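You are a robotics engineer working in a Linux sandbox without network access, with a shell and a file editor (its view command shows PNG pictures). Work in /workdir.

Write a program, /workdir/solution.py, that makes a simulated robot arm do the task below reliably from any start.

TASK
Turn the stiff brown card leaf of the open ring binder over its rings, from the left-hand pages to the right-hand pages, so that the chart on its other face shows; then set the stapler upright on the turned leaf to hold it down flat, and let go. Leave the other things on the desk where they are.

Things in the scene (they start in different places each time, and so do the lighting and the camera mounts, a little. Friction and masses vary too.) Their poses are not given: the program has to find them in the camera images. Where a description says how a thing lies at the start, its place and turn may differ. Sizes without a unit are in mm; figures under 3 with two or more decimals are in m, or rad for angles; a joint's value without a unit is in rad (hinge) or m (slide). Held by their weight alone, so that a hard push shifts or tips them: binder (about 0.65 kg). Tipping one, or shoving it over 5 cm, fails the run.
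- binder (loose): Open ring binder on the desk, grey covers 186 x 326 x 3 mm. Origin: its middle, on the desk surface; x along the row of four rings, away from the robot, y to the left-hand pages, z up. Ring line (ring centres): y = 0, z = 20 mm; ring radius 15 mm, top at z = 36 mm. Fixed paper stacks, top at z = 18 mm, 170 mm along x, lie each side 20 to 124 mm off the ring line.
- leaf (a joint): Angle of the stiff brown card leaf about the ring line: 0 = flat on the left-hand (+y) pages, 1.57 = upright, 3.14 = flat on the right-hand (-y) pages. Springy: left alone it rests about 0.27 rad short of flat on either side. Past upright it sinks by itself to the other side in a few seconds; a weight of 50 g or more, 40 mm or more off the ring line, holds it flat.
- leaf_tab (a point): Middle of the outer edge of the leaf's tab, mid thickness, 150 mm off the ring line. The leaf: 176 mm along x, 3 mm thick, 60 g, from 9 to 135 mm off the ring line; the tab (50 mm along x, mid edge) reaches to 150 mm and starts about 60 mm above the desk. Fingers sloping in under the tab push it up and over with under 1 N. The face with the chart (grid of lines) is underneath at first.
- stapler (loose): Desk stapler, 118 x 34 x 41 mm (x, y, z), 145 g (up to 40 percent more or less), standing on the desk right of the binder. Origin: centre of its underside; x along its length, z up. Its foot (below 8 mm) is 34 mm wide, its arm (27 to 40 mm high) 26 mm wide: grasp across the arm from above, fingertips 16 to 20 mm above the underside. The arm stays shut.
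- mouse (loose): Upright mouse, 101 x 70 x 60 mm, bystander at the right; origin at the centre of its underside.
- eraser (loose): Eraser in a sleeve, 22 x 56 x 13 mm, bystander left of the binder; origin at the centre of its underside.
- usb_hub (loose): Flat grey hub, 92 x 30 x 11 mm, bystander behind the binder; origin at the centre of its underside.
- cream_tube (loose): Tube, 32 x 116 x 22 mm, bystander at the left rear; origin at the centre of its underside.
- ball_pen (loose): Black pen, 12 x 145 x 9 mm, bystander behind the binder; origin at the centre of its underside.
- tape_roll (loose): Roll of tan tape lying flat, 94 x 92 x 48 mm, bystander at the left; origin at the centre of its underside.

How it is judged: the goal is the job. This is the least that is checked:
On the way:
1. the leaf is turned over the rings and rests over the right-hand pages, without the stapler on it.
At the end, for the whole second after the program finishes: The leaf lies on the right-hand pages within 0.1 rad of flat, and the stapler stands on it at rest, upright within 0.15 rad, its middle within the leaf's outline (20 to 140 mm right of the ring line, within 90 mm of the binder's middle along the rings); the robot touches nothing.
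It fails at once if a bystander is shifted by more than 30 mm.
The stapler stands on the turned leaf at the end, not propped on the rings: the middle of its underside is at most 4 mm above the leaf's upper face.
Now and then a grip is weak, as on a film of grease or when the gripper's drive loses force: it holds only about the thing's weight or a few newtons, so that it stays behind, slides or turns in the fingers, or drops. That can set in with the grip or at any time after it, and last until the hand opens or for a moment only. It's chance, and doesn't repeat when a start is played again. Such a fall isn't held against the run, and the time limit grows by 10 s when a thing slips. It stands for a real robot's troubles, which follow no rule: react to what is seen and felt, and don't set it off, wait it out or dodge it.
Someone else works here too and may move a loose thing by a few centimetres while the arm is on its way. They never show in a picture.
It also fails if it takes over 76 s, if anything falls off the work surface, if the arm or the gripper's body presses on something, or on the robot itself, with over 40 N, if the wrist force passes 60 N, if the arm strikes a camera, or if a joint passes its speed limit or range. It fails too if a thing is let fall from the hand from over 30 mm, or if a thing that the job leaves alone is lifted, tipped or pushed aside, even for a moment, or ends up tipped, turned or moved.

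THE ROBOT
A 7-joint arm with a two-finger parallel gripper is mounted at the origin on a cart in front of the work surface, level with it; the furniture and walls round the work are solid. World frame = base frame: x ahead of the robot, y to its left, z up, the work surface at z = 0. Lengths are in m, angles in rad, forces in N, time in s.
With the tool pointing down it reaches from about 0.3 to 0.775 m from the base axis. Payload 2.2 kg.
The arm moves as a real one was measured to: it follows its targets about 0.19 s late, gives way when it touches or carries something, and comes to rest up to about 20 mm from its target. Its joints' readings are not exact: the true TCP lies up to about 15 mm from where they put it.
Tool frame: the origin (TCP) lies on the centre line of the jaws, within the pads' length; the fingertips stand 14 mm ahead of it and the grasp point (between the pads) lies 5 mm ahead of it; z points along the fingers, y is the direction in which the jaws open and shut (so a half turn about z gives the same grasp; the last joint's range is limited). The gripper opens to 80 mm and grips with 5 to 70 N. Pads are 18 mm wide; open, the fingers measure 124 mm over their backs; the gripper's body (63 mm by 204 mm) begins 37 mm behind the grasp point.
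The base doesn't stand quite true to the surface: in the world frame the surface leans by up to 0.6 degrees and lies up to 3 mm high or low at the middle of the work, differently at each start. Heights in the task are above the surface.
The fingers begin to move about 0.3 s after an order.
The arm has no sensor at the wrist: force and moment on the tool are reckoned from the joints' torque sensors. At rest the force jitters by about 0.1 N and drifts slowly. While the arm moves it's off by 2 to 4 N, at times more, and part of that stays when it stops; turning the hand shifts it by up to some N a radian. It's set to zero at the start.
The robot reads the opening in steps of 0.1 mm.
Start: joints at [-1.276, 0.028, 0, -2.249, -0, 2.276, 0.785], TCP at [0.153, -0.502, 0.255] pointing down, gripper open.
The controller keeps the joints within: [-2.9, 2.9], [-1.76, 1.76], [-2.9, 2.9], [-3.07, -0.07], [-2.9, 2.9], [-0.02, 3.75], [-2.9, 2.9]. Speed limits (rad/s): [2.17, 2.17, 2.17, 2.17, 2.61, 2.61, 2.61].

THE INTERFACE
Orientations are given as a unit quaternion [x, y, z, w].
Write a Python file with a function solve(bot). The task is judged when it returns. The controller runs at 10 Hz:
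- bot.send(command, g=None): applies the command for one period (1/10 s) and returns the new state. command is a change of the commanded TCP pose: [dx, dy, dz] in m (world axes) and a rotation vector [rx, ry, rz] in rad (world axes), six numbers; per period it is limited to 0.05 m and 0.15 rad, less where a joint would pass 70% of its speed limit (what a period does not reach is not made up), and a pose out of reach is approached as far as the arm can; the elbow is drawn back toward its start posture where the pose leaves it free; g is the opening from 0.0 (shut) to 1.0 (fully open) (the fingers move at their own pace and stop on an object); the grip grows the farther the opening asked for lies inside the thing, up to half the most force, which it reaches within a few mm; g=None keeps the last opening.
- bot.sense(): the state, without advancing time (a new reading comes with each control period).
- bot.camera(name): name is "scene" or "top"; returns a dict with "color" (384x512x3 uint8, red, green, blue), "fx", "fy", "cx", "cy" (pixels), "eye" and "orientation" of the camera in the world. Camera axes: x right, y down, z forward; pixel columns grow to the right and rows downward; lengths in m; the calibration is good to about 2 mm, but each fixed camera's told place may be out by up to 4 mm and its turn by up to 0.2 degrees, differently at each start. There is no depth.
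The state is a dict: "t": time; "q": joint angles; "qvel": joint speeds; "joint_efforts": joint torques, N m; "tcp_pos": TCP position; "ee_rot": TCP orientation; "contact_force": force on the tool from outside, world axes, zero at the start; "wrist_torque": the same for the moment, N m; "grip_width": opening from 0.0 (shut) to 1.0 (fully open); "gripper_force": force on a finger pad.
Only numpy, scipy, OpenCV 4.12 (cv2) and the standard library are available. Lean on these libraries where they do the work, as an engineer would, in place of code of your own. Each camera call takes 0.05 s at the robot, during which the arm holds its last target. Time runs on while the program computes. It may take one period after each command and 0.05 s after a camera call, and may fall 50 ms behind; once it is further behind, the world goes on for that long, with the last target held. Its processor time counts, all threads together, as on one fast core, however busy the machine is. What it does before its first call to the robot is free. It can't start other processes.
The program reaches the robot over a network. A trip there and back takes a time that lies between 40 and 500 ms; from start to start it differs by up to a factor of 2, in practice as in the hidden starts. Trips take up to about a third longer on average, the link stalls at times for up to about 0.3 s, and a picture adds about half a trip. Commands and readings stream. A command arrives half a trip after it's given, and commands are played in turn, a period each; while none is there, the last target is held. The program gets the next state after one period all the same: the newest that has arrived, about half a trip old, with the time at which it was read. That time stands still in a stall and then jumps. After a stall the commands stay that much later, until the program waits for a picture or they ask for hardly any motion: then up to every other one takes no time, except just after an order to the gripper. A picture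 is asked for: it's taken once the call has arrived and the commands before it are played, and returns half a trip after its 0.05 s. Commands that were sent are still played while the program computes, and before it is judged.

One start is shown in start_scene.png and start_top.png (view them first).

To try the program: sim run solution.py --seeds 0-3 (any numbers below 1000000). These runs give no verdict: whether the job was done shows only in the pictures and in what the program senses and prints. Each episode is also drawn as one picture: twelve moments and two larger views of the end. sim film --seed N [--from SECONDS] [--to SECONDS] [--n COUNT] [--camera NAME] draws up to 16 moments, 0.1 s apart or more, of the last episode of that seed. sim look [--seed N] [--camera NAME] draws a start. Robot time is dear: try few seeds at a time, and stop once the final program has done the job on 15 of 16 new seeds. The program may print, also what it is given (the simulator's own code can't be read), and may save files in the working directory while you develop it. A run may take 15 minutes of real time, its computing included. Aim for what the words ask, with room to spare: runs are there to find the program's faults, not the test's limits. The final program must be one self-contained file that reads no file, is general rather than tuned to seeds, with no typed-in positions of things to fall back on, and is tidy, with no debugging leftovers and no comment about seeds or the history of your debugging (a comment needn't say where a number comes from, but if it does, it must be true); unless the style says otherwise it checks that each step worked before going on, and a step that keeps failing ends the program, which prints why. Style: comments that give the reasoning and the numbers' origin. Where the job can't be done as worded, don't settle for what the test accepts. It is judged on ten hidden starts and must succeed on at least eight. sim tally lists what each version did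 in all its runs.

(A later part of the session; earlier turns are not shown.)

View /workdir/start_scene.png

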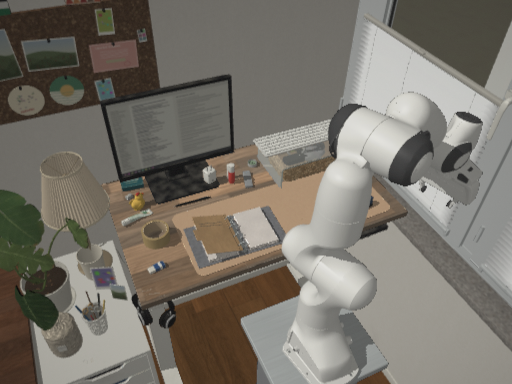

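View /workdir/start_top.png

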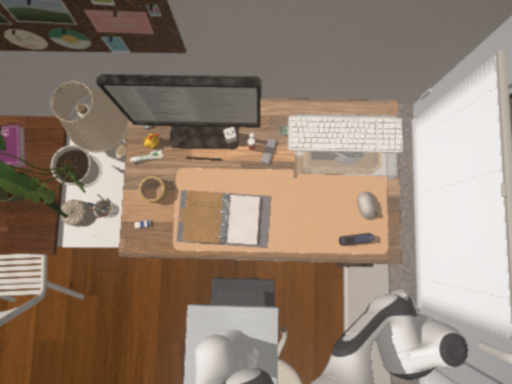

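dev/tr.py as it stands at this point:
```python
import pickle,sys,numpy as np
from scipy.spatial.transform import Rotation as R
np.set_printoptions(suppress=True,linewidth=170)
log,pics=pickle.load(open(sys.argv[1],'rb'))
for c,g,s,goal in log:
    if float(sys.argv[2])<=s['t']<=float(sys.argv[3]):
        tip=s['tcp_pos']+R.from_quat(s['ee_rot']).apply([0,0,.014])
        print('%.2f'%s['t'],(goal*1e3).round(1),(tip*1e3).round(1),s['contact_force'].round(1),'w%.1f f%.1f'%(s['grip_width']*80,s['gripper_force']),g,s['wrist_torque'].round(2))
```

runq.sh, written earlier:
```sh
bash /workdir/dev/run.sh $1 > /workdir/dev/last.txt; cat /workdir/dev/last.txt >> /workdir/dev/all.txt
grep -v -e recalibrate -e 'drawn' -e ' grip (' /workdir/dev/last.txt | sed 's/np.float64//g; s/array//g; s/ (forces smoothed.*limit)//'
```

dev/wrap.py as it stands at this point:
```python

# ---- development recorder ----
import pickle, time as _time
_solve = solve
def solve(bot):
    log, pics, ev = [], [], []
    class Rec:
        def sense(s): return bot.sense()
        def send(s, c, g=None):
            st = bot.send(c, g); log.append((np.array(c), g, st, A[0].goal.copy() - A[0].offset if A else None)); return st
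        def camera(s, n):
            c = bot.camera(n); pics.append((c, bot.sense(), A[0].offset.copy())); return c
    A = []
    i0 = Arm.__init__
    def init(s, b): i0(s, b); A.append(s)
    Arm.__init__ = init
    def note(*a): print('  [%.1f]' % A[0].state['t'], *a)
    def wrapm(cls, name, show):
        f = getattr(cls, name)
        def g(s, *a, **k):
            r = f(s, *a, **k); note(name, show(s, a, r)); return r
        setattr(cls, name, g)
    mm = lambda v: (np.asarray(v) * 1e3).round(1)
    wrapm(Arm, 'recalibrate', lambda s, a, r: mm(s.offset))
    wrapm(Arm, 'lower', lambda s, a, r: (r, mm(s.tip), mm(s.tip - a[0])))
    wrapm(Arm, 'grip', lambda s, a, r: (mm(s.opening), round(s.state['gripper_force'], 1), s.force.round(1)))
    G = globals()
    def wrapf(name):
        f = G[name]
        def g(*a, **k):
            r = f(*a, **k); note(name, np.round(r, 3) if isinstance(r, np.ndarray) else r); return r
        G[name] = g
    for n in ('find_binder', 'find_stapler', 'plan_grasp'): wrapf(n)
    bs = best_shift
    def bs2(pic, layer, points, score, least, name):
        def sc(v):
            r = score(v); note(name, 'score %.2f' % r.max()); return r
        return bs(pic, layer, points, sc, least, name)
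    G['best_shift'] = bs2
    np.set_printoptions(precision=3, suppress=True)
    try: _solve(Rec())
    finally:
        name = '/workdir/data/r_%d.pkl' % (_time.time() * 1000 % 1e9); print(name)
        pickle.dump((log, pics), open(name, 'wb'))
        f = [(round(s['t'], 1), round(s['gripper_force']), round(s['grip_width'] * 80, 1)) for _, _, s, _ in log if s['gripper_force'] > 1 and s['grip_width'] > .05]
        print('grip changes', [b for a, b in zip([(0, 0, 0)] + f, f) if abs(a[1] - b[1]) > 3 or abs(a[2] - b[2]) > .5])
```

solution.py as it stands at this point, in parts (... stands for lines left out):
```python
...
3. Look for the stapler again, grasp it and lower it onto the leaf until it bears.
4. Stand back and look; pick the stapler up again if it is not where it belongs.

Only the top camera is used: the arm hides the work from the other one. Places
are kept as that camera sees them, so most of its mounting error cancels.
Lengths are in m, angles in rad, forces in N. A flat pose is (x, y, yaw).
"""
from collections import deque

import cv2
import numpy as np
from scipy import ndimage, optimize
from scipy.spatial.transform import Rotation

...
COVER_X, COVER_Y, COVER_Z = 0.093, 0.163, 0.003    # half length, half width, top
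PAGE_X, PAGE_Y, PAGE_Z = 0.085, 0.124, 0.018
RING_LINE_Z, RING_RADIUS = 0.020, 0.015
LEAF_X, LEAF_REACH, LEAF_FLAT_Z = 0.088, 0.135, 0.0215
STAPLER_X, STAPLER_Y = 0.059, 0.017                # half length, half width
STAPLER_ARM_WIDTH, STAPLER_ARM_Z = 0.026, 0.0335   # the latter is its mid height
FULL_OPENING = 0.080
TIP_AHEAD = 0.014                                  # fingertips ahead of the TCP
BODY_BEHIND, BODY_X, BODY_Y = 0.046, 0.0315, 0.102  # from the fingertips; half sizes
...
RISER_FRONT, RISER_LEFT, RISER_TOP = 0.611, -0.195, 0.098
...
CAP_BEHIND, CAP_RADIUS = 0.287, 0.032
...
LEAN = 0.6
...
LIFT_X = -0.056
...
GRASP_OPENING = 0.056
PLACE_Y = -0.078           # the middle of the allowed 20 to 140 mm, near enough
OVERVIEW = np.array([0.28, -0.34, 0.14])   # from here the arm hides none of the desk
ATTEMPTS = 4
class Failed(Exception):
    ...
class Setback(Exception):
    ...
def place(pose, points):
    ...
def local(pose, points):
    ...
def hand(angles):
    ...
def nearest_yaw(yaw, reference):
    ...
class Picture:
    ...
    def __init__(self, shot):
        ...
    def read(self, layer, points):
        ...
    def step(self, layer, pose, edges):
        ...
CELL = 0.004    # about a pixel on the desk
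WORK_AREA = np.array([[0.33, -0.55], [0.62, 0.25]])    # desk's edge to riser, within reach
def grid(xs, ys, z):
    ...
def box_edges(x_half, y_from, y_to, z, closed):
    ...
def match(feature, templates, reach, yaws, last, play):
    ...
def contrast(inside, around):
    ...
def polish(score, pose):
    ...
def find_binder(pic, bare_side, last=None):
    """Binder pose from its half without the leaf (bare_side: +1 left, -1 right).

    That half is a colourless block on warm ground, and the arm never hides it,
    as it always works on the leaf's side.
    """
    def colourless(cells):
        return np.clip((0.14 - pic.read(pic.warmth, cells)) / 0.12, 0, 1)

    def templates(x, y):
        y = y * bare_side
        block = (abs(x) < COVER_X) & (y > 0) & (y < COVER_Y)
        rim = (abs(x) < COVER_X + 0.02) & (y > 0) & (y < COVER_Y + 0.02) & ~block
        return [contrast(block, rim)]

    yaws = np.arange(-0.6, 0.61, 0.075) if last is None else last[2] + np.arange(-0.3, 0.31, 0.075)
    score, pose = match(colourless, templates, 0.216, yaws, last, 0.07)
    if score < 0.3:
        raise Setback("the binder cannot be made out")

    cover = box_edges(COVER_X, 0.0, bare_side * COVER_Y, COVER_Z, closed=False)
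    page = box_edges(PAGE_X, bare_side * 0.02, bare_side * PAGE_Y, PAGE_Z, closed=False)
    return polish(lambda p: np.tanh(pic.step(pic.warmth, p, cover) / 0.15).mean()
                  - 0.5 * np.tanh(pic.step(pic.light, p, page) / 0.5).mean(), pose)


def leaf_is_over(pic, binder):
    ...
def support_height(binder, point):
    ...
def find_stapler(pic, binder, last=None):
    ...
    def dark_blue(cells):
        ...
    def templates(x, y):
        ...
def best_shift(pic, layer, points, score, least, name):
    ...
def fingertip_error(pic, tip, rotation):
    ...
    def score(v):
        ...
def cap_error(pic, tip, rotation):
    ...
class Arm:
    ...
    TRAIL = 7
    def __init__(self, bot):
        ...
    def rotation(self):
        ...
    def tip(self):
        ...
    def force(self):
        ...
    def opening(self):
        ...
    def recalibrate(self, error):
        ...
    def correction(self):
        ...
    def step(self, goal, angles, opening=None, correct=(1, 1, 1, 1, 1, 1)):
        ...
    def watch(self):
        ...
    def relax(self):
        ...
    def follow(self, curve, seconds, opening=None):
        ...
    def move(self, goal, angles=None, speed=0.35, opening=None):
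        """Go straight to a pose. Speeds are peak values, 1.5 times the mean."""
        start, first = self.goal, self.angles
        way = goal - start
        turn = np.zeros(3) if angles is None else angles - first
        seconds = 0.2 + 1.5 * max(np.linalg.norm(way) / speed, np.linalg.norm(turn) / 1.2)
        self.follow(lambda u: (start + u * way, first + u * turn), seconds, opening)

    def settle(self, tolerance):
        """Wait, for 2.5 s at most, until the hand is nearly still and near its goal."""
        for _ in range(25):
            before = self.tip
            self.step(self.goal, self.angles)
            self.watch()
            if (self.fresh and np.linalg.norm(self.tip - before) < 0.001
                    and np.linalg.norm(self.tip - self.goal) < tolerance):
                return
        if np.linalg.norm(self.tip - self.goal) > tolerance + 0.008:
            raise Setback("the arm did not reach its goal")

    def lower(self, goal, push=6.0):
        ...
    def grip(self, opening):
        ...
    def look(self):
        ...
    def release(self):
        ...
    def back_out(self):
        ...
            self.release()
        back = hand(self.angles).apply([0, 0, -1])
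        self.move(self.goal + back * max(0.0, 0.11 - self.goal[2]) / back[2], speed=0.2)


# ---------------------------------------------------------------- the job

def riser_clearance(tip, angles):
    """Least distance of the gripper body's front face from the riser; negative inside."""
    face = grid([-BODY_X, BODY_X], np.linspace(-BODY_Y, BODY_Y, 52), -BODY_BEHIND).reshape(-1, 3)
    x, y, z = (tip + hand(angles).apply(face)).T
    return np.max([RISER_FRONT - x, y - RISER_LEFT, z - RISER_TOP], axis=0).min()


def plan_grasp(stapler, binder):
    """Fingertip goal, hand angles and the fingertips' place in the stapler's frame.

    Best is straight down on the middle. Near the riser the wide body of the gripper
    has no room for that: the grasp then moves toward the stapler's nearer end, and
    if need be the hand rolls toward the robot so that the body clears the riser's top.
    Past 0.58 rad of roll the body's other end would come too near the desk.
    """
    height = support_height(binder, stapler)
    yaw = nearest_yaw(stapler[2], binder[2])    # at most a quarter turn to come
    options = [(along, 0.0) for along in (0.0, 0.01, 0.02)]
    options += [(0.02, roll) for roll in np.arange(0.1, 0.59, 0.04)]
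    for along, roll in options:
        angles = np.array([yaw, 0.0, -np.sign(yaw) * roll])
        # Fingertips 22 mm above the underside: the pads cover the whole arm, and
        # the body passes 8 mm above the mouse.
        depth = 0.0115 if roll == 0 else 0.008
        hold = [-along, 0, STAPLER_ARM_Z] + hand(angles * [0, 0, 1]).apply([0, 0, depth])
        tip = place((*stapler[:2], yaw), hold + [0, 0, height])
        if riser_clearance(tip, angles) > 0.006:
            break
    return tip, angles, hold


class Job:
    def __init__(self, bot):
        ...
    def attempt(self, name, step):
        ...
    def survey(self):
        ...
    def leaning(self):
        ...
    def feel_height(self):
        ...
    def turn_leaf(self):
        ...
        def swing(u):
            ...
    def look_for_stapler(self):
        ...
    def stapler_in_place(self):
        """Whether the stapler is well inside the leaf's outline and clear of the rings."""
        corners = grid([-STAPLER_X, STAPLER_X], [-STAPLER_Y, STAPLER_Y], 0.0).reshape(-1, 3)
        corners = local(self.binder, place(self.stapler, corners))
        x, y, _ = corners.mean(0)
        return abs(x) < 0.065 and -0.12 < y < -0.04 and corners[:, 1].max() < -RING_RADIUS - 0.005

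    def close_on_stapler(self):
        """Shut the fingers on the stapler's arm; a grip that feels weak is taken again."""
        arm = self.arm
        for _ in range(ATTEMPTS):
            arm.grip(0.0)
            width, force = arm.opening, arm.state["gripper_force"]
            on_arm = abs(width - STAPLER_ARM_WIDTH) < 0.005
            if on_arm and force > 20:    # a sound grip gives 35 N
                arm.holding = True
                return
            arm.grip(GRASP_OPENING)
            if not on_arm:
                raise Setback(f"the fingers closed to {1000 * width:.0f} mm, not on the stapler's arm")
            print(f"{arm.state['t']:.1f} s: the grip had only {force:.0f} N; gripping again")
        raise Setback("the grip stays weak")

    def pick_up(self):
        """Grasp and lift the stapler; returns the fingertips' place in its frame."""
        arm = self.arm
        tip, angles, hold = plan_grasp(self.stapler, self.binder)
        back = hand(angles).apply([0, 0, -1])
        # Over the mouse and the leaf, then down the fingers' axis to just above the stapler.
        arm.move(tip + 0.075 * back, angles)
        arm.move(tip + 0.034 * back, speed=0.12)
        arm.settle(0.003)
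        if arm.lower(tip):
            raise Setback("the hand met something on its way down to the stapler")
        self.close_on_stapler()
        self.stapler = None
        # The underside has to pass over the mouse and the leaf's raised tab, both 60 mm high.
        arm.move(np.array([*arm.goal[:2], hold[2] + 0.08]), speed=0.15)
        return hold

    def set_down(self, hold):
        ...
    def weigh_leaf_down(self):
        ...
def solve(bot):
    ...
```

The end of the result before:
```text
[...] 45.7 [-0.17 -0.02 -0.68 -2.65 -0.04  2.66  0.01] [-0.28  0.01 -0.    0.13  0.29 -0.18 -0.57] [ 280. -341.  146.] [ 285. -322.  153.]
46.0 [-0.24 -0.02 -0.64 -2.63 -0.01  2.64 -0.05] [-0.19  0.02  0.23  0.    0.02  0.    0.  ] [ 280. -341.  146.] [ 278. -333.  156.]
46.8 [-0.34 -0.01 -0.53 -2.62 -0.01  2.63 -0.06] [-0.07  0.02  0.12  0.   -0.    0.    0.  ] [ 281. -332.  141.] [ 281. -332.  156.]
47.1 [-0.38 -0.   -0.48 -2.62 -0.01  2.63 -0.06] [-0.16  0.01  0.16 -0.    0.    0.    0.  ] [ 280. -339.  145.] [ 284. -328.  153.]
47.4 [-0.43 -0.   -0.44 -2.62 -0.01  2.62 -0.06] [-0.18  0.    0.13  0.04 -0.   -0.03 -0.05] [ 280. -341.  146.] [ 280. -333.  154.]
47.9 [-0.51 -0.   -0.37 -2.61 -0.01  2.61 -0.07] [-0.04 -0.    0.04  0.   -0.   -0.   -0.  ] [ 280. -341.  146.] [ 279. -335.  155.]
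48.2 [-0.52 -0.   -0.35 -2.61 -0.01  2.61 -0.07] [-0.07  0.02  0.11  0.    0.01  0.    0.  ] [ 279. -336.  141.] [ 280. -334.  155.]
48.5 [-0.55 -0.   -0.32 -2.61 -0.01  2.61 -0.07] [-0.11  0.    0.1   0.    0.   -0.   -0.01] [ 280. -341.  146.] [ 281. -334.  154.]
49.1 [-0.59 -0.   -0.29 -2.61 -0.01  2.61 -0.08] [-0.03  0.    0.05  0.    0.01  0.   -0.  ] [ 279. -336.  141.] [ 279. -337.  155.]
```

```bash
cd /workdir; python3 - <<'E'
s=open('solution.py').read()
def rep(a,b):
    global s
    assert s.count(a)==1,a
    s=s.replace(a,b)
a=s.index('def plan_grasp'); b=s.index('class Job')
s=s[:a]+'''def plan_grasp(stapler, binder, options, margin=0.006):
    """First of some grasps across the stapler's arm that clears the riser, else the last.

    An option is (offset toward the stapler's nearer end, roll of the hand toward the robot).
    """
    yaw = nearest_yaw(stapler[2], binder[2])    # at most a quarter turn to come
    for offset, roll in options:
        angles = np.array([yaw, 0.0, -np.sign(yaw) * roll])
        # Upright, the fingertips go to 22 mm above the underside: the pads cover the
        # whole arm, and the body passes 8 mm above the mouse. Rolled, they stay a
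        # little higher, for the riser's sake.
        depth = 0.0115 if roll == 0 else 0.009
        hold = [-offset, 0, STAPLER_ARM_Z] + hand(angles * [0, 0, 1]).apply([0, 0, depth])
        tip = place((*stapler[:2], yaw), hold + [0, 0, support_height(binder, stapler)])
        clear = riser_clearance(tip, angles) > margin
        if clear:
            break
    return Grasp(tip, angles, hold, clear)


def plan_draw(stapler, binder):
    """The shift that brings the stapler far enough from the riser for an upright grasp."""
    for dx in np.arange(-0.02, -0.121, -0.01):
        if plan_grasp(stapler + [dx, 0, 0], binder, UPRIGHT_GRASPS[:2], margin=0.012).clear:
            break
    # The mouse is on the stapler's right, so keep left as far as the binder allows.
    for dy in (0.04, 0.02, 0.0, -0.02):
        if stapler_corners(stapler + [dx, dy, 0], binder)[:, 1].max() < -COVER_Y - 0.04:
            break
    return np.array([dx, dy, 0.0])


def stapler_corners(stapler, binder):
    """The corners of the stapler's foot in the binder's frame."""
    corners = grid([-STAPLER_X, STAPLER_X], [-STAPLER_Y, STAPLER_Y], 0.0).reshape(-1, 3)
    return local(binder, place(stapler, corners))


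'''+s[b:]
rep('''def riser_clearance''','''# tip: fingertip goal; hold: the same in the stapler's frame; clear: of the riser.
Grasp = namedtuple("Grasp", "tip angles hold clear")
UPRIGHT_GRASPS = [(0.0, 0.0), (0.01, 0.0), (0.02, 0.0)]
# Close to the riser the gripper's wide body only fits if it is rolled to pass over
# the riser's top. Beyond 0.58 rad its other end would come too near the desk.
DRAWING_GRASPS = [(0.035, roll) for roll in np.linspace(0, 0.58, 15)]


def riser_clearance''')
rep('from collections import deque','from collections import deque, namedtuple')
rep('''        corners = grid([-STAPLER_X, STAPLER_X], [-STAPLER_Y, STAPLER_Y], 0.0).reshape(-1, 3)
        corners = local(self.binder, place(self.stapler, corners))
''','''        corners = stapler_corners(self.stapler, self.binder)
''')
rep('''    if score < 0.3:
        raise''','''    if score < 0.3:
        if last is not None:
            return find_binder(pic, bare_side)
        raise''')
a=s.index('    def pick_up'); b=s.index('def solve')
s=s[:a]+'''    def take_hold(self, grasp):
        """Go over the stapler, above mouse and leaf, then down the fingers' axis, and grip."""
        arm = self.arm
        back = hand(grasp.angles).apply([0, 0, -1])
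        arm.move(grasp.tip + 0.08 * back, grasp.angles)
        arm.settle(0.012)
        arm.move(grasp.tip + 0.034 * back, speed=0.12)
        arm.settle(0.004)
        if arm.lower(grasp.tip):
            raise Setback("the hand met something on its way down to the stapler")
        self.close_on_stapler()

    def draw_from_riser(self):
        """Slide the stapler toward the robot. A rolled grip holds only two edges of its
        arm, which will do on the desk but is too unsure for carrying it."""
        arm = self.arm
        shift = plan_draw(self.stapler, self.binder)
        self.take_hold(plan_grasp(self.stapler, self.binder, DRAWING_GRASPS))
        arm.move(arm.goal + shift + [0, 0, 0.003], speed=0.1)
        arm.settle(0.01)
        self.stapler = self.stapler + shift
        arm.release()
        arm.back_out()

    def carry_to_leaf(self, grasp):
        """Lower the stapler onto the leaf, along the rings, until it bears; then let go."""
        arm = self.arm
        self.take_hold(grasp)
        self.stapler = None
        angles = np.array([self.binder[2], 0.0, 0.0])
        for x in (0.0, -0.01, -0.02, -0.03):
            tip = place(self.binder, grasp.hold + [x, PLACE_Y, LEAF_FLAT_Z])
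            if riser_clearance(tip, angles) > 0.006:
                break
        # The mouse and the leaf's raised tab are 60 mm high. The binder slides at about
        # 2 N, too little to feel, so the stapler passes well above the tab and does not
        # come down before it has arrived.
        height = grasp.hold[2] + 0.088
        arm.move(np.array([*arm.goal[:2], height]), speed=0.17)
        arm.move(np.array([*tip[:2], height]), angles, speed=0.25)
        arm.settle(0.012)
        arm.move(tip + [0, 0, 0.022], speed=0.09)
        if not arm.lower(tip - [0, 0, 0.02]):
            raise Setback("the leaf was not felt under the stapler")
        arm.release()
        arm.back_out()

    def weigh_leaf_down(self):
        self.look_for_stapler()
        if self.stapler_in_place():    # a dropped stapler may have landed well
            return
        if not plan_grasp(self.stapler, self.binder, UPRIGHT_GRASPS).clear:
            self.draw_from_riser()
            self.look_for_stapler()
        grasp = plan_grasp(self.stapler, self.binder, UPRIGHT_GRASPS)
        if not grasp.clear:
            raise Setback("the stapler is still too near the riser")
        self.carry_to_leaf(grasp)
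        self.look_for_stapler()
        if not self.stapler_in_place():
            raise Setback("the stapler does not stand where it should")


'''+s[b:]
rep('''    def settle(self, tolerance):
        """Wait, for 2.5 s at most, until the hand is nearly still and near its goal."""
''','''    def settle(self, tolerance):
        """Wait, for 2.5 s at most, until the hand is nearly still and near its goal.

        Whatever a joint's speed limit cuts from a fast move is lost, so only this
        tells that the hand has arrived.
        """
''')
open('solution.py','w').write(s)
w=open('dev/wrap.py').read()
w=w.replace("'plan_grasp'","'plan_draw'").replace("    G = globals()","    wrapm(Job, 'take_hold', lambda s, a, r: a[0])\n    G = globals()")
open('dev/wrap.py','w').write(w)
E
for s in 13 151 14; do bash dev/runq.sh $s; done
```

```text
seed 13: ran (58.95 s, 0.2 s of it while the program computed)
  peaks: {'wrist_N': 13.78, 'joint_speed': 0.7}; upsets: ['stapler was moved 32 mm at 18.4 s']
  printed:
      [0.2] find_binder [ 0.551  0.09  -0.137]
      [5.0] fingertips score 0.55
      [5.0] find_binder [ 0.551  0.09  -0.137]
      [8.1] lower (True, ([501.6,  20.9,  26. ]), ([ 0.2, -0.4, 40. ]))
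      [10.8] find_binder [ 0.551  0.09  -0.137]
      [10.8] find_stapler [ 0.581 -0.313  1.436]
      [21.3] find_binder [ 0.552  0.09  -0.133]
      [21.3] find_stapler [ 0.562 -0.341  1.425]
      [21.3] wrist cap score 0.78
      [21.3] plan_draw [-0.07  0.04  0.  ]
      [28.5] lower (False, ([ 561.9, -377.1,   27.3]), ([-0.3, -0.5,  1.3]))
      [29.8] take_hold Grasp(tip=([ 0.562, -0.377,  0.026]), angles=([ 1.425,  0.   , -0.58 ]), hold=([-0.035, -0.005,  0.026]), clear=np.True_)
      [37.8] find_binder [ 0.552  0.09  -0.133]
      [37.8] find_stapler [ 0.486 -0.299  1.443]
      [37.8] wrist cap score 0.69
      [44.1] lower (False, ([ 486.1, -298.3,   23.3]), ([0.4, 0.5, 1.3]))
      [45.3] take_hold Grasp(tip=([ 0.486, -0.299,  0.022]), angles=([-1.699,  0.   ,  0.   ]), hold=([ 0.   , -0.   ,  0.022]), clear=np.True_)
      [52.5] lower (True, ([544.1,  13.5,  49.3]), ([ 2.8,  0.6, 25.8]))
      [57.5] find_binder [ 0.552  0.09  -0.131]
      [57.5] find_stapler [0.549 0.014 3.015]
      [57.5] wrist cap score 0.76
    Done: the leaf is turned and the stapler stands on it.
    /workdir/data/r_222139444.pkl
    grip changes [(29.4, 3, 30.6), (29.5, 39, 27.3), (45.1, 35, 25.6), (53.1, 12, 25.8)]
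1 run
seed 151: ran (63.68 s, 0.31 s of it while the program computed)
  peaks: {'wrist_N': 21.55, 'joint_speed': 0.68}
  printed:
      [0.2] find_binder [0.512 0.011 0.111]
      [5.5] fingertips score 0.44
      [5.5] find_binder [0.512 0.011 0.112]
      [8.8] lower (True, ([479.8, -68.6,  21.9]), ([-0.4, -0.3, 35.9]))
      [11.8] find_binder [0.513 0.011 0.115]
      [11.8] find_stapler [ 0.584 -0.314  1.679]
      [21.6] find_binder [0.514 0.009 0.119]
      [21.6] find_stapler [ 0.583 -0.314  1.673]
      [21.6] wrist cap score 0.81
      [21.6] plan_draw [-0.09  0.04  0.  ]
      [28.1] lower (True, ([ 581.8, -350.3,   43.2]), ([-10. ,  -2.1,  17.2]))
    28.1 s, placing the stapler: the hand met something on its way down to the stapler
      [33.1] find_binder [0.514 0.009 0.118]
      [33.1] find_stapler [ 0.583 -0.314  1.675]
      [33.1] wrist cap score 0.80
      [33.1] plan_draw [-0.09  0.04  0.  ]
      [39.2] lower (True, ([ 581.3, -349.1,   43.4]), ([-10.6,  -1.3,  17.4]))
    39.2 s, placing the stapler: the hand met something on its way down to the stapler
      [44.5] find_binder [0.514 0.009 0.118]
      [44.5] find_stapler [ 0.583 -0.314  1.674]
      [44.5] wrist cap score 0.81
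      [44.5] plan_draw [-0.09  0.04  0.  ]
      [50.7] lower (True, ([ 580.3, -349.4,   44.8]), ([-11.6,  -1.3,  18.8]))
    50.7 s, placing the stapler: the hand met something on its way down to the stapler
      [55.1] find_binder [0.514 0.009 0.118]
      [55.1] find_stapler [ 0.583 -0.314  1.674]
      [55.1] wrist cap score 0.81
      [55.1] plan_draw [-0.09  0.04  0.  ]
      [61.2] lower (True, ([ 580.1, -349.1,   44.2]), ([-11.8,  -1.1,  18.2]))
    61.2 s, placing the stapler: the hand met something on its way down to the stapler
    Stopped: placing the stapler went wrong 4 times
    /workdir/data/r_222349514.pkl
    grip changes [(27.8, 4, 56.0), (39.6, 3, 55.9), (61.5, 2, 55.9)]
1 run
seed 14: ran (54.78 s, 0.17 s of it while the program computed)
  peaks: {'wrist_N': 12.29, 'joint_speed': 0.4}
  printed:
      [0.2] find_binder [0.457 0.075 0.205]
      [5.4] fingertips score 0.71
      [5.4] find_binder [0.457 0.075 0.203]
      [8.3] lower (True, ([433. ,  -6.4,  23.4]), ([-0.3,  0.4, 37.4]))
      [11.2] find_binder [0.458 0.075 0.208]
      [11.2] find_stapler [ 0.535 -0.369  1.078]
      [21.2] find_binder [0.458 0.074 0.208]
      [21.2] find_stapler [ 0.535 -0.368  1.08 ]
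      [21.2] wrist cap score 0.80
      [21.2] plan_draw [-0.04  0.04  0.  ]
      [26.6] lower (False, ([ 520.7, -400.1,   26.4]), ([-0.6,  0.3,  1.3]))
      [27.8] take_hold Grasp(tip=([ 0.521, -0.4  ,  0.025]), angles=([ 1.08 ,  0.   , -0.373]), hold=([-0.035, -0.003,  0.025]), clear=np.True_)
      [36.0] find_binder [0.457 0.074 0.206]
      [36.0] find_stapler [ 0.479 -0.319  1.026]
      [36.0] wrist cap score 0.82
      [41.1] lower (False, ([ 478.4, -318.8,   23. ]), ([-0.2, -0.1,  1. ]))
      [42.2] take_hold Grasp(tip=([ 0.479, -0.319,  0.022]), angles=([ 1.026,  0.   , -0.   ]), hold=([ 0.   , -0.   ,  0.022]), clear=np.True_)
      [48.7] lower (True, ([473.6,  -2.3,  42.1]), ([ 0.1, -0.2, 18.6]))
      [53.3] find_binder [0.458 0.074 0.209]
      [53.3] find_stapler [ 0.469 -0.003  0.225]
      [53.3] wrist cap score 0.80
    Done: the leaf is turned and the stapler stands on it.
    /workdir/data/r_222523079.pkl
    grip changes [(27.5, 32, 28.3), (27.6, 49, 27.4), (42.0, 35, 25.6)]
1 run
```

```bash
cd /workdir; python3 dev/tr.py data/r_222139444.pkl 50.5 53.5; python3 - <<'E'
s=open('solution.py').read()
def rep(a,b):
    global s
    assert s.count(a)==1,a
    s=s.replace(a,b)
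rep('"tip angles hold clear")','"tip angles hold opening clear")')
rep('''        # Upright, the fingertips go to 22 mm above the underside: the pads cover the
        # whole arm, and the body passes 8 mm above the mouse. Rolled, they stay a
        # little higher, for the riser's sake.
        depth = 0.0115 if roll == 0 else 0.009
        hold = [-offset, 0, STAPLER_ARM_Z] + hand(angles * [0, 0, 1]).apply([0, 0, depth])
''','''        # The fingertips go to 24 mm above the underside, not the 16 to 20 suggested:
        # the pads still cover the whole arm, and the body passes 10 mm above the mouse.
        hold = ([-np.copysign(offset, np.cos(yaw)), 0, STAPLER_ARM_Z]
                + hand(angles * [0, 0, 1]).apply([0, 0, 0.0095]))
''')
rep('''    return Grasp(tip, angles, hold, clear)
''','''    # The far fingertip, 10 mm thick, has to fit between the stapler and the riser.
    room = (RISER_FRONT - 0.003 - tip[0]) / max(abs(hand(angles).apply([0, 1, 0])[0]), 0.1)
    return Grasp(tip, angles, hold, np.clip(2 * (room - 0.010), 0.038, GRASP_OPENING), clear)
''')
rep('''        arm.move(grasp.tip + 0.08 * back, grasp.angles)
''','''        arm.move(grasp.tip + 0.08 * back, grasp.angles, opening=grasp.opening)
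''')
rep('self.close_on_stapler()','self.close_on_stapler(grasp.opening)')
rep('def close_on_stapler(self):','def close_on_stapler(self, opening):')
rep('''            arm.grip(GRASP_OPENING)
            if not on_arm''','''            arm.grip(opening)
            if not on_arm''')
open('solution.py','w').write(s)
E
cat > dev/drop.py <<'E'

# development: open the hand once, a given number of periods after the first grip
_s2 = solve
def solve(bot):
    st = dict(n=None)
    class B:
        def sense(s): return bot.sense()
        def camera(s, n): return bot.camera(n)
        def send(s, c, g=None):
            if st['n'] is not None:
                st['n'] += 1
                if st['n'] == DROP: g = .5
                if st['n'] == DROP + 3: g = 0.
            r = bot.send(c, g)
            if st['n'] is None and r['gripper_force'] > 25 and r['grip_width'] > .2: st['n'] = 0
            return r
    _s2(B())
E
bash dev/runq.sh 151
for x in "11 15" "11 22" "11 25"; do set -- $x; (cat solution.py dev/wrap.py; echo "DROP=$2"; cat dev/drop.py) > dev/rec_drop.py; sim run dev/rec_drop.py --seeds $1 | grep -v -e recal -e score -e find_b | sed 's/np.float64//g; s/array//g' | tail -n +6; done
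```

```text
50.52 [542.2  10.9 106.4] [544.9   9.3 118. ] [ 0.9 -1.2 -0.7] w25.6 f35.0 None [0.06 0.15 0.18]
50.62 [542.2  10.9 100.3] [544.6   9.7 117.2] [ 1.1 -0.7 -1.2] w25.6 f35.0 None [0.05 0.07 0.08]
50.70 [542.2  10.9  93.7] [544.1   9.9 115.9] [ 1.8 -0.7 -0.6] w25.6 f35.0 None [0.05 0.12 0.08]
50.82 [542.2  10.9  87.1] [542.7  10.2 112.3] [ 2.3 -0.5  0.3] w25.6 f35.0 None [0.06 0.23 0.04]
50.92 [542.2  10.9  81.1] [540.8  10.5 107.1] [ 2.1 -1.  -0.6] w25.6 f35.0 None [0.05 0.14 0.11]
51.02 [542.2  10.9  76.1] [539.7  10.7 101.7] [ 1.5 -0.3 -0.1] w25.6 f35.0 None [0.06 0.21 0.01]
51.11 [542.2  10.9  72.7] [539.1  11.   95.6] [ 2.2 -0.1 -1.1] w25.6 f35.0 None [ 0.05  0.04 -0.02]
51.22 [542.2  10.9  71.5] [538.6  11.2  88.2] [ 1.1 -0.8 -0.5] w25.6 f35.0 None [0.05 0.16 0.1 ]
51.33 [542.2  10.9  68.5] [538.4  11.4  81.4] [ 1.5 -0.8 -1.1] w25.6 f35.0 None [0.05 0.08 0.09]
51.42 [542.2  10.9  65.5] [538.5  11.5  76.5] [ 1.7 -0.6 -1.5] w25.6 f35.0 None [0.04 0.05 0.05]
51.52 [542.2  10.9  62.5] [538.9  11.5  73.5] [ 1.2 -0.3 -0.9] w25.6 f35.0 None [0.05 0.11 0.04]
51.61 [542.2  10.9  59.5] [539.6  11.6  71.6] [ 0.7 -0.2 -1.1] w25.6 f35.0 None [0.02 0.04 0.03]
51.73 [542.2  10.9  56.5] [540.3  11.6  69.3] [ 2.3  0.4 -2. ] w25.6 f35.0 None [ 0.01 -0.09 -0.1 ]
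51.82 [542.2  10.9  53.5] [540.8  11.6  67.1] [ 2.2 -0.4 -1.9] w25.6 f35.0 None [ 0.02 -0.07  0.01]
51.92 [542.2  10.9  50.5] [541.3  11.6  64.3] [ 1.8 -1.6 -1.1] w25.6 f35.0 None [0.04 0.06 0.21]
52.02 [542.2  10.9  47.5] [541.8  11.5  61.3] [ 1.8 -1.4 -1.3] w25.6 f35.0 None [0.02 0.02 0.16]
52.11 [542.2  10.9  44.5] [542.2  11.5  58.4] [ 1.5 -0.8 -0.7] w25.6 f35.0 None [0.04 0.11 0.1 ]
52.21 [542.2  10.9  41.5] [542.8  11.5  56.2] [-2.1 -1.   4.7] w25.6 f35.0 None [-0.01  0.35  0.12]
52.32 [542.2  10.9  38.5] [543.8  11.5  56.4] [-0.2 -0.2  2.5] w25.6 f35.0 None [0.02 0.16 0.01]
52.42 [542.2  10.9  35.5] [544.4  11.5  55.7] [-1.4 -1.   5.6] w25.6 f35.0 None [0.   0.35 0.13]
52.52 [542.2  10.9  32.5] [545.1  11.5  55.3] [-1.1 -0.4  6.8] w25.6 f35.0 None [0.01 0.38 0.04]
52.62 [544.4  11.5  55.7] [545.6  11.5  54.8] [-1.8 -1.   8. ] w25.6 f35.0 0.7 [-0.03  0.39  0.12]
52.73 [544.4  11.5  55.7] [546.1  11.6  54. ] [-2.9 -0.7 11.2] w25.6 f35.0 0.7 [0.   0.68 0.13]
52.82 [544.4  11.5  55.7] [546.4  11.7  54. ] [-3.5 -0.8 10.7] w25.6 f35.0 0.7 [-0.12  0.7   0.06]
52.92 [544.4  11.5  55.7] [548.   11.7  55. ] [ 0.3 -0.1  0. ] w25.6 f35.0 0.7 [-0.02  0.01 -0.02]
53.02 [544.4  11.5  55.7] [549.1  11.6  55.7] [ 1.2 -0.7 -1.2] w25.6 f35.0 0.7 [0.03 0.04 0.09]
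53.12 [544.4  11.5  55.7] [549.1  11.5  55.7] [ 1.2 -0.6 -1. ] w25.8 f12.2 0.7 [0.02 0.07 0.06]
53.22 [544.4  11.5  55.7] [549.5  11.6  55.9] [ 0.8 -0.7  0. ] w32.5 f0.0 0.7 [0.02 0.04 0.08]
53.33 [544.4  11.5  55.7] [550.   11.6  56.2] [ 0.9 -0.8  0.3] w42.8 f0.0 0.7 [0.02 0.07 0.12]
53.42 [544.4  11.5  55.7] [550.2  11.7  56.3] [ 0.7 -0.6  0.4] w51.9 f0.0 0.7 [0.03 0.08 0.08]
seed 151: ran (56.98 s, 0.19 s of it while the program computed)
  peaks: {'wrist_N': 13.7, 'joint_speed': 0.7}
  printed:
      [0.2] find_binder [0.512 0.011 0.111]
      [5.5] fingertips score 0.44
      [5.5] find_binder [0.512 0.011 0.112]
      [8.8] lower (True, ([479.8, -68.6,  21.9]), ([-0.4, -0.3, 35.9]))
      [11.8] find_binder [0.513 0.011 0.115]
      [11.8] find_stapler [ 0.584 -0.314  1.679]
      [21.8] find_binder [0.514 0.01  0.119]
      [21.8] find_stapler [ 0.583 -0.314  1.657]
      [21.8] wrist cap score 0.81
      [21.8] plan_draw [-0.09  0.04  0.  ]
      [28.5] lower (False, ([ 584.7, -279.4,   27.5]), ([-0.6, -0.9,  1.9]))
      [29.4] take_hold Grasp(tip=([ 0.585, -0.279,  0.026]), angles=([ 1.657,  0.   , -0.58 ]), hold=([ 0.035, -0.005,  0.026]), opening=(0.038), clear=np.False_)
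      [37.4] find_binder [0.514 0.01  0.119]
      [37.4] find_stapler [ 0.493 -0.273  1.707]
      [37.4] wrist cap score 0.69
      [43.2] lower (False, ([ 493.8, -273.3,   25.2]), ([0.5, 0.1, 1.2]))
      [44.4] take_hold Grasp(tip=([ 0.493, -0.273,  0.024]), angles=([-1.435,  0.   ,  0.   ]), hold=([ 0.   , -0.   ,  0.024]), opening=(0.056), clear=np.True_)
      [50.8] lower (True, ([525.4, -68.5,  45. ]), ([ 2.5, -0.6, 19.5]))
      [55.5] find_binder [0.514 0.01  0.12 ]
      [55.5] find_stapler [ 0.527 -0.066  0.138]
      [55.5] wrist cap score 0.81
    Done: the leaf is turned and the stapler stands on it.
    /workdir/data/r_222744870.pkl
    grip changes [(29.2, 31, 30.7), (44.2, 35, 25.6)]
1 run
      [19.6] find_stapler [ 0.495 -0.335  0.659]
      [24.5] lower (False, ([ 494.7, -335.3,   24.9]), ([-0. , -0.3,  0.9]))
      [25.5] grip ((25.6), 19.7, ([ 0.2, -0.6,  1. ]))
      [26.6] grip ((56.0), 0.0, ([-0.3, -0.8,  1.1]))
    26.6 s: the grip had only 20 N; gripping again
      [27.7] grip ((25.6), 35.0, ([-0.2, -0.6,  1.5]))
      [27.7] take_hold Grasp(tip=([ 0.495, -0.335,  0.024]), angles=([ 0.659,  0.   , -0.   ]), hold=([ 0.   , -0.   ,  0.024]), opening=(0.056), clear=np.True_)
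      [33.2] lower (True, ([ 461.1, -103. ,   45. ]), ([ 0.7, -1. , 19.5]))
      [34.3] grip ((56.0), 0.0, ([ 1.1, -0.4,  0.8]))
      [37.5] find_stapler [ 0.459 -0.102  2.895]
    Done: the leaf is turned and the stapler stands on it.
    /workdir/data/r_222931949.pkl
    grip changes [(25.3, 35, 25.6), (25.5, 20, 25.6), (25.6, 5, 25.8), (27.5, 35, 25.6)]
seed 11 drawn, picture: /workdir/pics/film_33_11.png
1 run
      [19.6] find_stapler [ 0.495 -0.335  0.659]
      [24.5] lower (False, ([ 494.7, -335.3,   24.9]), ([-0. , -0.3,  0.9]))
      [25.5] grip ((25.6), 19.7, ([ 0.2, -0.6,  1. ]))
      [26.6] grip ((56.0), 0.0, ([-0.3, -0.8,  1.1]))
    26.6 s: the grip had only 20 N; gripping again
      [27.6] grip ((25.6), 35.0, ([-0.3, -0.6,  1.2]))
      [27.6] take_hold Grasp(tip=([ 0.495, -0.335,  0.024]), angles=([ 0.659,  0.   , -0.   ]), hold=([ 0.   , -0.   ,  0.024]), opening=(0.056), clear=np.True_)
      [33.2] lower (True, ([ 461.7, -103.1,   45.7]), ([ 1.3, -1. , 20.2]))
      [34.3] grip ((56.0), 0.0, ([ 1.2, -0.4,  0.9]))
      [37.5] find_stapler [ 0.459 -0.102  2.903]
    Done: the leaf is turned and the stapler stands on it.
    /workdir/data/r_223088480.pkl
    grip changes [(25.3, 35, 25.6), (25.5, 20, 25.6), (25.6, 6, 25.8), (27.4, 35, 25.6)]
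seed 11 drawn, picture: /workdir/pics/film_34_11.png
1 run
      [19.6] find_stapler [ 0.495 -0.335  0.659]
      [24.5] lower (False, ([ 494.7, -335.3,   24.9]), ([-0. , -0.3,  0.9]))
      [25.5] grip ((25.6), 35.0, ([-0.1,  0.1,  1. ]))
      [25.5] take_hold Grasp(tip=([ 0.495, -0.335,  0.024]), angles=([ 0.659,  0.   , -0.   ]), hold=([ 0.   , -0.   ,  0.024]), opening=(0.056), clear=np.True_)
    28.8 s, placing the stapler: the stapler slipped out of the fingers
      [31.4] find_stapler [ 0.454 -0.12   2.983]
    Done: the leaf is turned and the stapler stands on it.
    /workdir/data/r_223187062.pkl
    grip changes [(25.3, 35, 25.6)]
seed 11 drawn, picture: /workdir/pics/film_35_11.png
1 run
```

View /workdir/pics/film_35_11.png

```bash
cd /workdir; for x in "11 12" "11 21" "9 19" "10 22"; do set -- $x; (cat solution.py dev/wrap.py; echo "DROP=$2"; cat dev/drop.py) > dev/rec_drop.py; sim run dev/rec_drop.py --seeds $1 | grep -v -e recal -e score -e find_b -e take_hold | sed 's/np.float64//g; s/array//g' | grep -v lower; done
```

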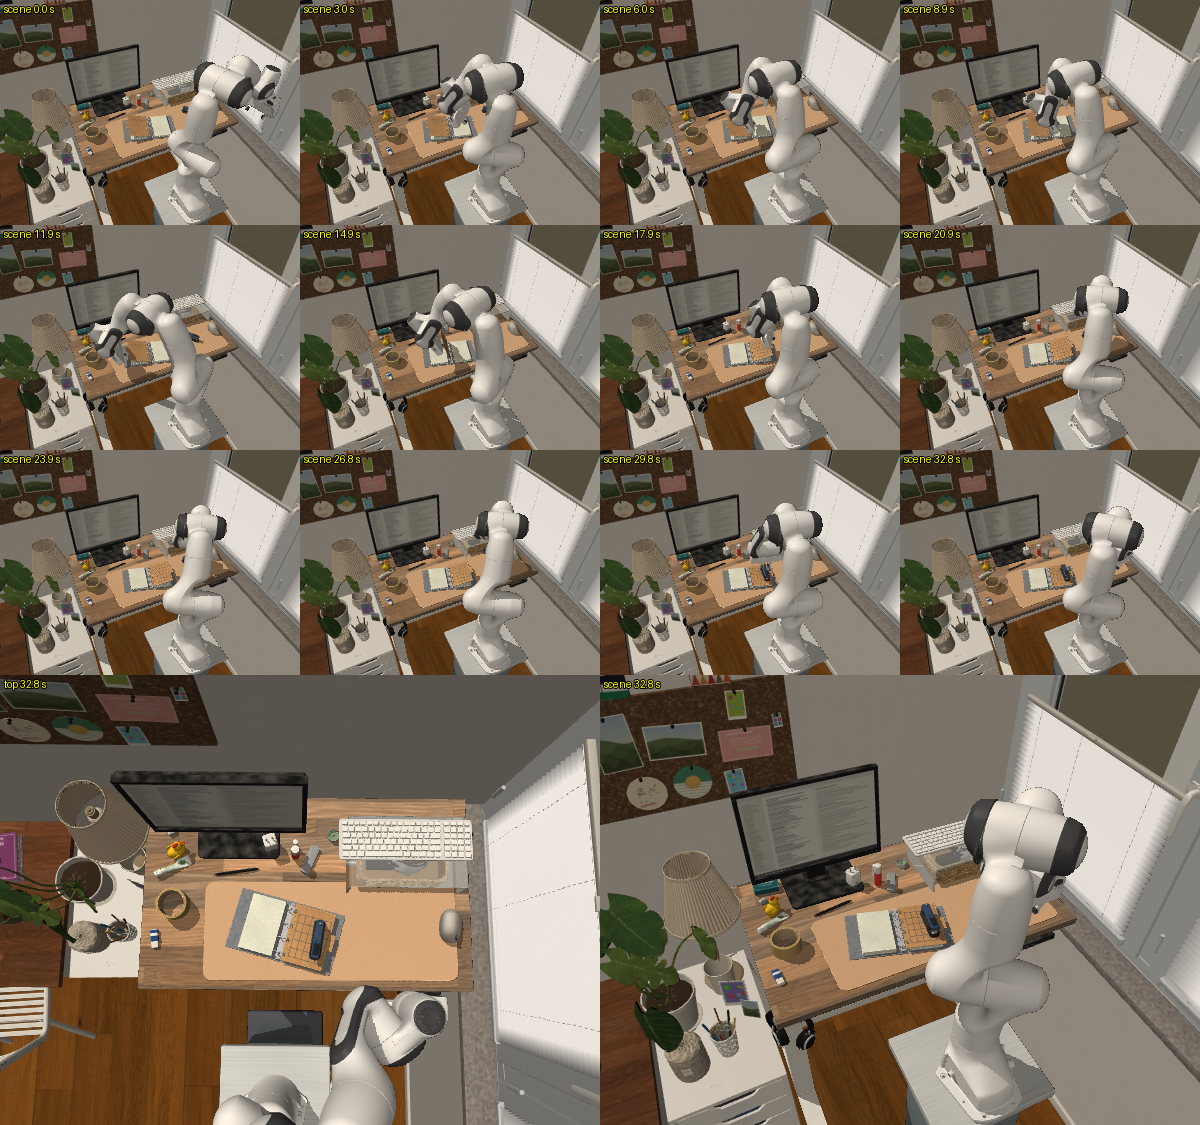

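```text
seed 11: ran (64.5 s, 0.23 s of it while the program computed)
  peaks (forces smoothed over 0.04 s; joint_speed as a share of its limit): {'wrist_N': 12.56, 'joint_speed': 0.44}
  printed:
      [10.7] find_stapler [ 0.495 -0.335  0.659]
      [19.6] find_stapler [ 0.495 -0.335  0.659]
      [25.5] grip ((25.6), 35.0, ([-0.1,  0.1,  1.1]))
    27.5 s, placing the stapler: the stapler slipped out of the fingers
      [29.8] find_stapler [ 0.522 -0.381  0.692]
      [37.2] grip ((7.6), 34.7, ([-0.4,  1.3,  7.1]))
      [38.5] grip ((55.9), 3.2, ([-1.1,  2.4,  7.5]))
    38.5 s, placing the stapler: the fingers closed to 8 mm, not on the stapler's arm
      [41.5] find_stapler [ 0.55  -0.402  0.812]
      [41.5] plan_draw [-0.05  0.04  0.  ]
      [48.1] grip ((8.0), 33.3, ([1.2, 2.1, 1.6]))
      [49.5] grip ((56.0), 0.0, ([0.8, 2.4, 1.3]))
    49.5 s, placing the stapler: the fingers closed to 8 mm, not on the stapler's arm
      [52.8] find_stapler [ 0.56  -0.413  0.768]
      [52.8] plan_draw [-0.05  0.04  0.  ]
      [60.7] grip ((8.2), 33.1, ([-1.2,  2.4,  2.6]))
      [62.1] grip ((56.0), 0.0, ([0.2, 2.2, 1.4]))
    62.1 s, placing the stapler: the fingers closed to 8 mm, not on the stapler's arm
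    Stopped: placing the stapler went wrong 4 times
    /workdir/data/r_223393439.pkl
    grip changes [(25.3, 35, 25.6), (34.6, 3, 56.0), (36.5, 1, 49.8), (36.6, 2, 40.4), (36.7, 14, 32.3), (36.8, 3, 24.1), (36.9, 5, 12.5), (37.0, 35, 7.6), (37.8, 6, 18.5), (37.9, 2, 29.8), (38.0, 3, 37.3), (38.1, 3, 49.6), (38.2, 3, 55.2), (38.3, 3, 55.8), (47.9, 33, 8.0), (60.2, 12, 31.5), (60.4, 29, 11.0), (60.5, 33, 8.2), (61.4, 2, 13.7)]
seed 11 drawn, picture: /workdir/pics/film_36_11.png
1 run
seed 11: ran (61.57 s, 0.23 s of it while the program computed)
  peaks (forces smoothed over 0.04 s; joint_speed as a share of its limit): {'wrist_N': 12.56, 'joint_speed': 0.44}
  printed:
      [10.7] find_stapler [ 0.495 -0.335  0.659]
      [19.6] find_stapler [ 0.495 -0.335  0.659]
      [25.5] grip ((25.6), 35.0, ([-0.1,  0.1,  1.1]))
    28.4 s, placing the stapler: the stapler slipped out of the fingers
      [30.9] find_stapler [ 0.469 -0.232  3.005]
      [37.4] grip ((40.0), 12.1, ([0.7, 0.5, 0.2]))
      [38.3] grip ((56.0), 0.0, ([ 0.8,  0.5, -0.3]))
    38.3 s, placing the stapler: the fingers closed to 40 mm, not on the stapler's arm
      [41.0] find_stapler [ 0.469 -0.227  3.016]
      [47.8] grip ((39.7), 34.8, ([ 0.8, -1.1,  1.5]))
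      [48.8] grip ((56.0), 0.3, ([ 0.9, -0.9,  1.2]))
    48.8 s, placing the stapler: the fingers closed to 40 mm, not on the stapler's arm
      [51.5] find_stapler [ 0.469 -0.221  2.995]
      [58.1] grip ((39.8), 34.6, ([0.9, 0.8, 1. ]))
      [59.1] grip ((56.0), 0.8, ([ 0.6, -1.4,  0.8]))
    59.1 s, placing the stapler: the fingers closed to 40 mm, not on the stapler's arm
    Stopped: placing the stapler went wrong 4 times
    /workdir/data/r_223628905.pkl
    grip changes [(25.3, 35, 25.6), (37.0, 3, 40.4), (37.1, 35, 39.4), (37.2, 18, 39.7), (37.3, 12, 40.0), (47.5, 35, 39.7), (48.4, 1, 54.0), (57.9, 35, 39.8)]
seed 11 drawn, picture: /workdir/pics/film_37_11.png
1 run
seed 9: ran (63.97 s, 0.23 s of it while the program computed)
  peaks (forces smoothed over 0.04 s; joint_speed as a share of its limit): {'wrist_N': 11.27, 'joint_speed': 0.44}; upsets: ['stapler was moved 22 mm at 18.6 s']
  printed:
      [10.6] find_stapler [ 0.495 -0.263  1.071]
      [20.2] find_stapler [ 0.476 -0.273  1.085]
      [26.7] grip ((25.6), 35.0, ([-3.2,  1.3, -0.9]))
    29.3 s, placing the stapler: the stapler slipped out of the fingers
      [32.0] find_stapler [ 0.416 -0.116  0.47 ]
      [39.0] grip ((39.7), 34.4, ([-1.3,  1.7, -0.8]))
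      [39.9] grip ((56.0), 0.0, ([-1.5,  1.9, -1.1]))
    39.9 s, placing the stapler: the fingers closed to 40 mm, not on the stapler's arm
      [42.9] find_stapler [ 0.414 -0.114  0.423]
      [49.7] grip ((7.9), 33.6, ([-2.4,  0.5,  3.4]))
      [51.0] grip ((56.0), 1.3, ([-1.4,  0.6,  0.1]))
    51.0 s, placing the stapler: the fingers closed to 8 mm, not on the stapler's arm
      [53.8] find_stapler [ 0.399 -0.084  0.141]
      [60.3] grip ((39.4), 34.8, ([-1.7,  2.6, -1. ]))
      [61.5] grip ((56.0), 0.0, ([-1.7,  2.1, -1.4]))
    61.5 s, placing the stapler: the fingers closed to 39 mm, not on the stapler's arm
    Stopped: placing the stapler went wrong 4 times
    /workdir/data/r_223882530.pkl
    grip changes [(26.5, 35, 25.6), (38.8, 34, 39.7), (49.2, 3, 34.9), (49.3, 4, 25.0), (49.4, 3, 14.9), (49.5, 33, 8.0), (50.6, 1, 50.1), (50.7, 1, 55.3), (50.8, 1, 55.9), (60.1, 35, 39.4)]
seed 9 drawn, picture: /workdir/pics/film_38_9.png
1 run
seed 10: ran (34.5 s, 0.12 s of it while the program computed)
  peaks (forces smoothed over 0.04 s; joint_speed as a share of its limit): {'wrist_N': 11.89, 'joint_speed': 0.5}
  printed:
      [10.7] find_stapler [ 0.502 -0.339  0.841]
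      [20.8] find_stapler [ 0.502 -0.339  0.84 ]
      [27.1] grip ((25.6), 35.0, ([ 0.9, -1.2, -0.2]))
    30.2 s, placing the stapler: the stapler slipped out of the fingers
      [33.0] find_stapler [ 0.513 -0.155 -0.035]
    Done: the leaf is turned and the stapler stands on it.
    /workdir/data/r_223960053.pkl
    grip changes [(26.9, 35, 25.6)]
seed 10 drawn, picture: /workdir/pics/film_39_10.png
1 run
```

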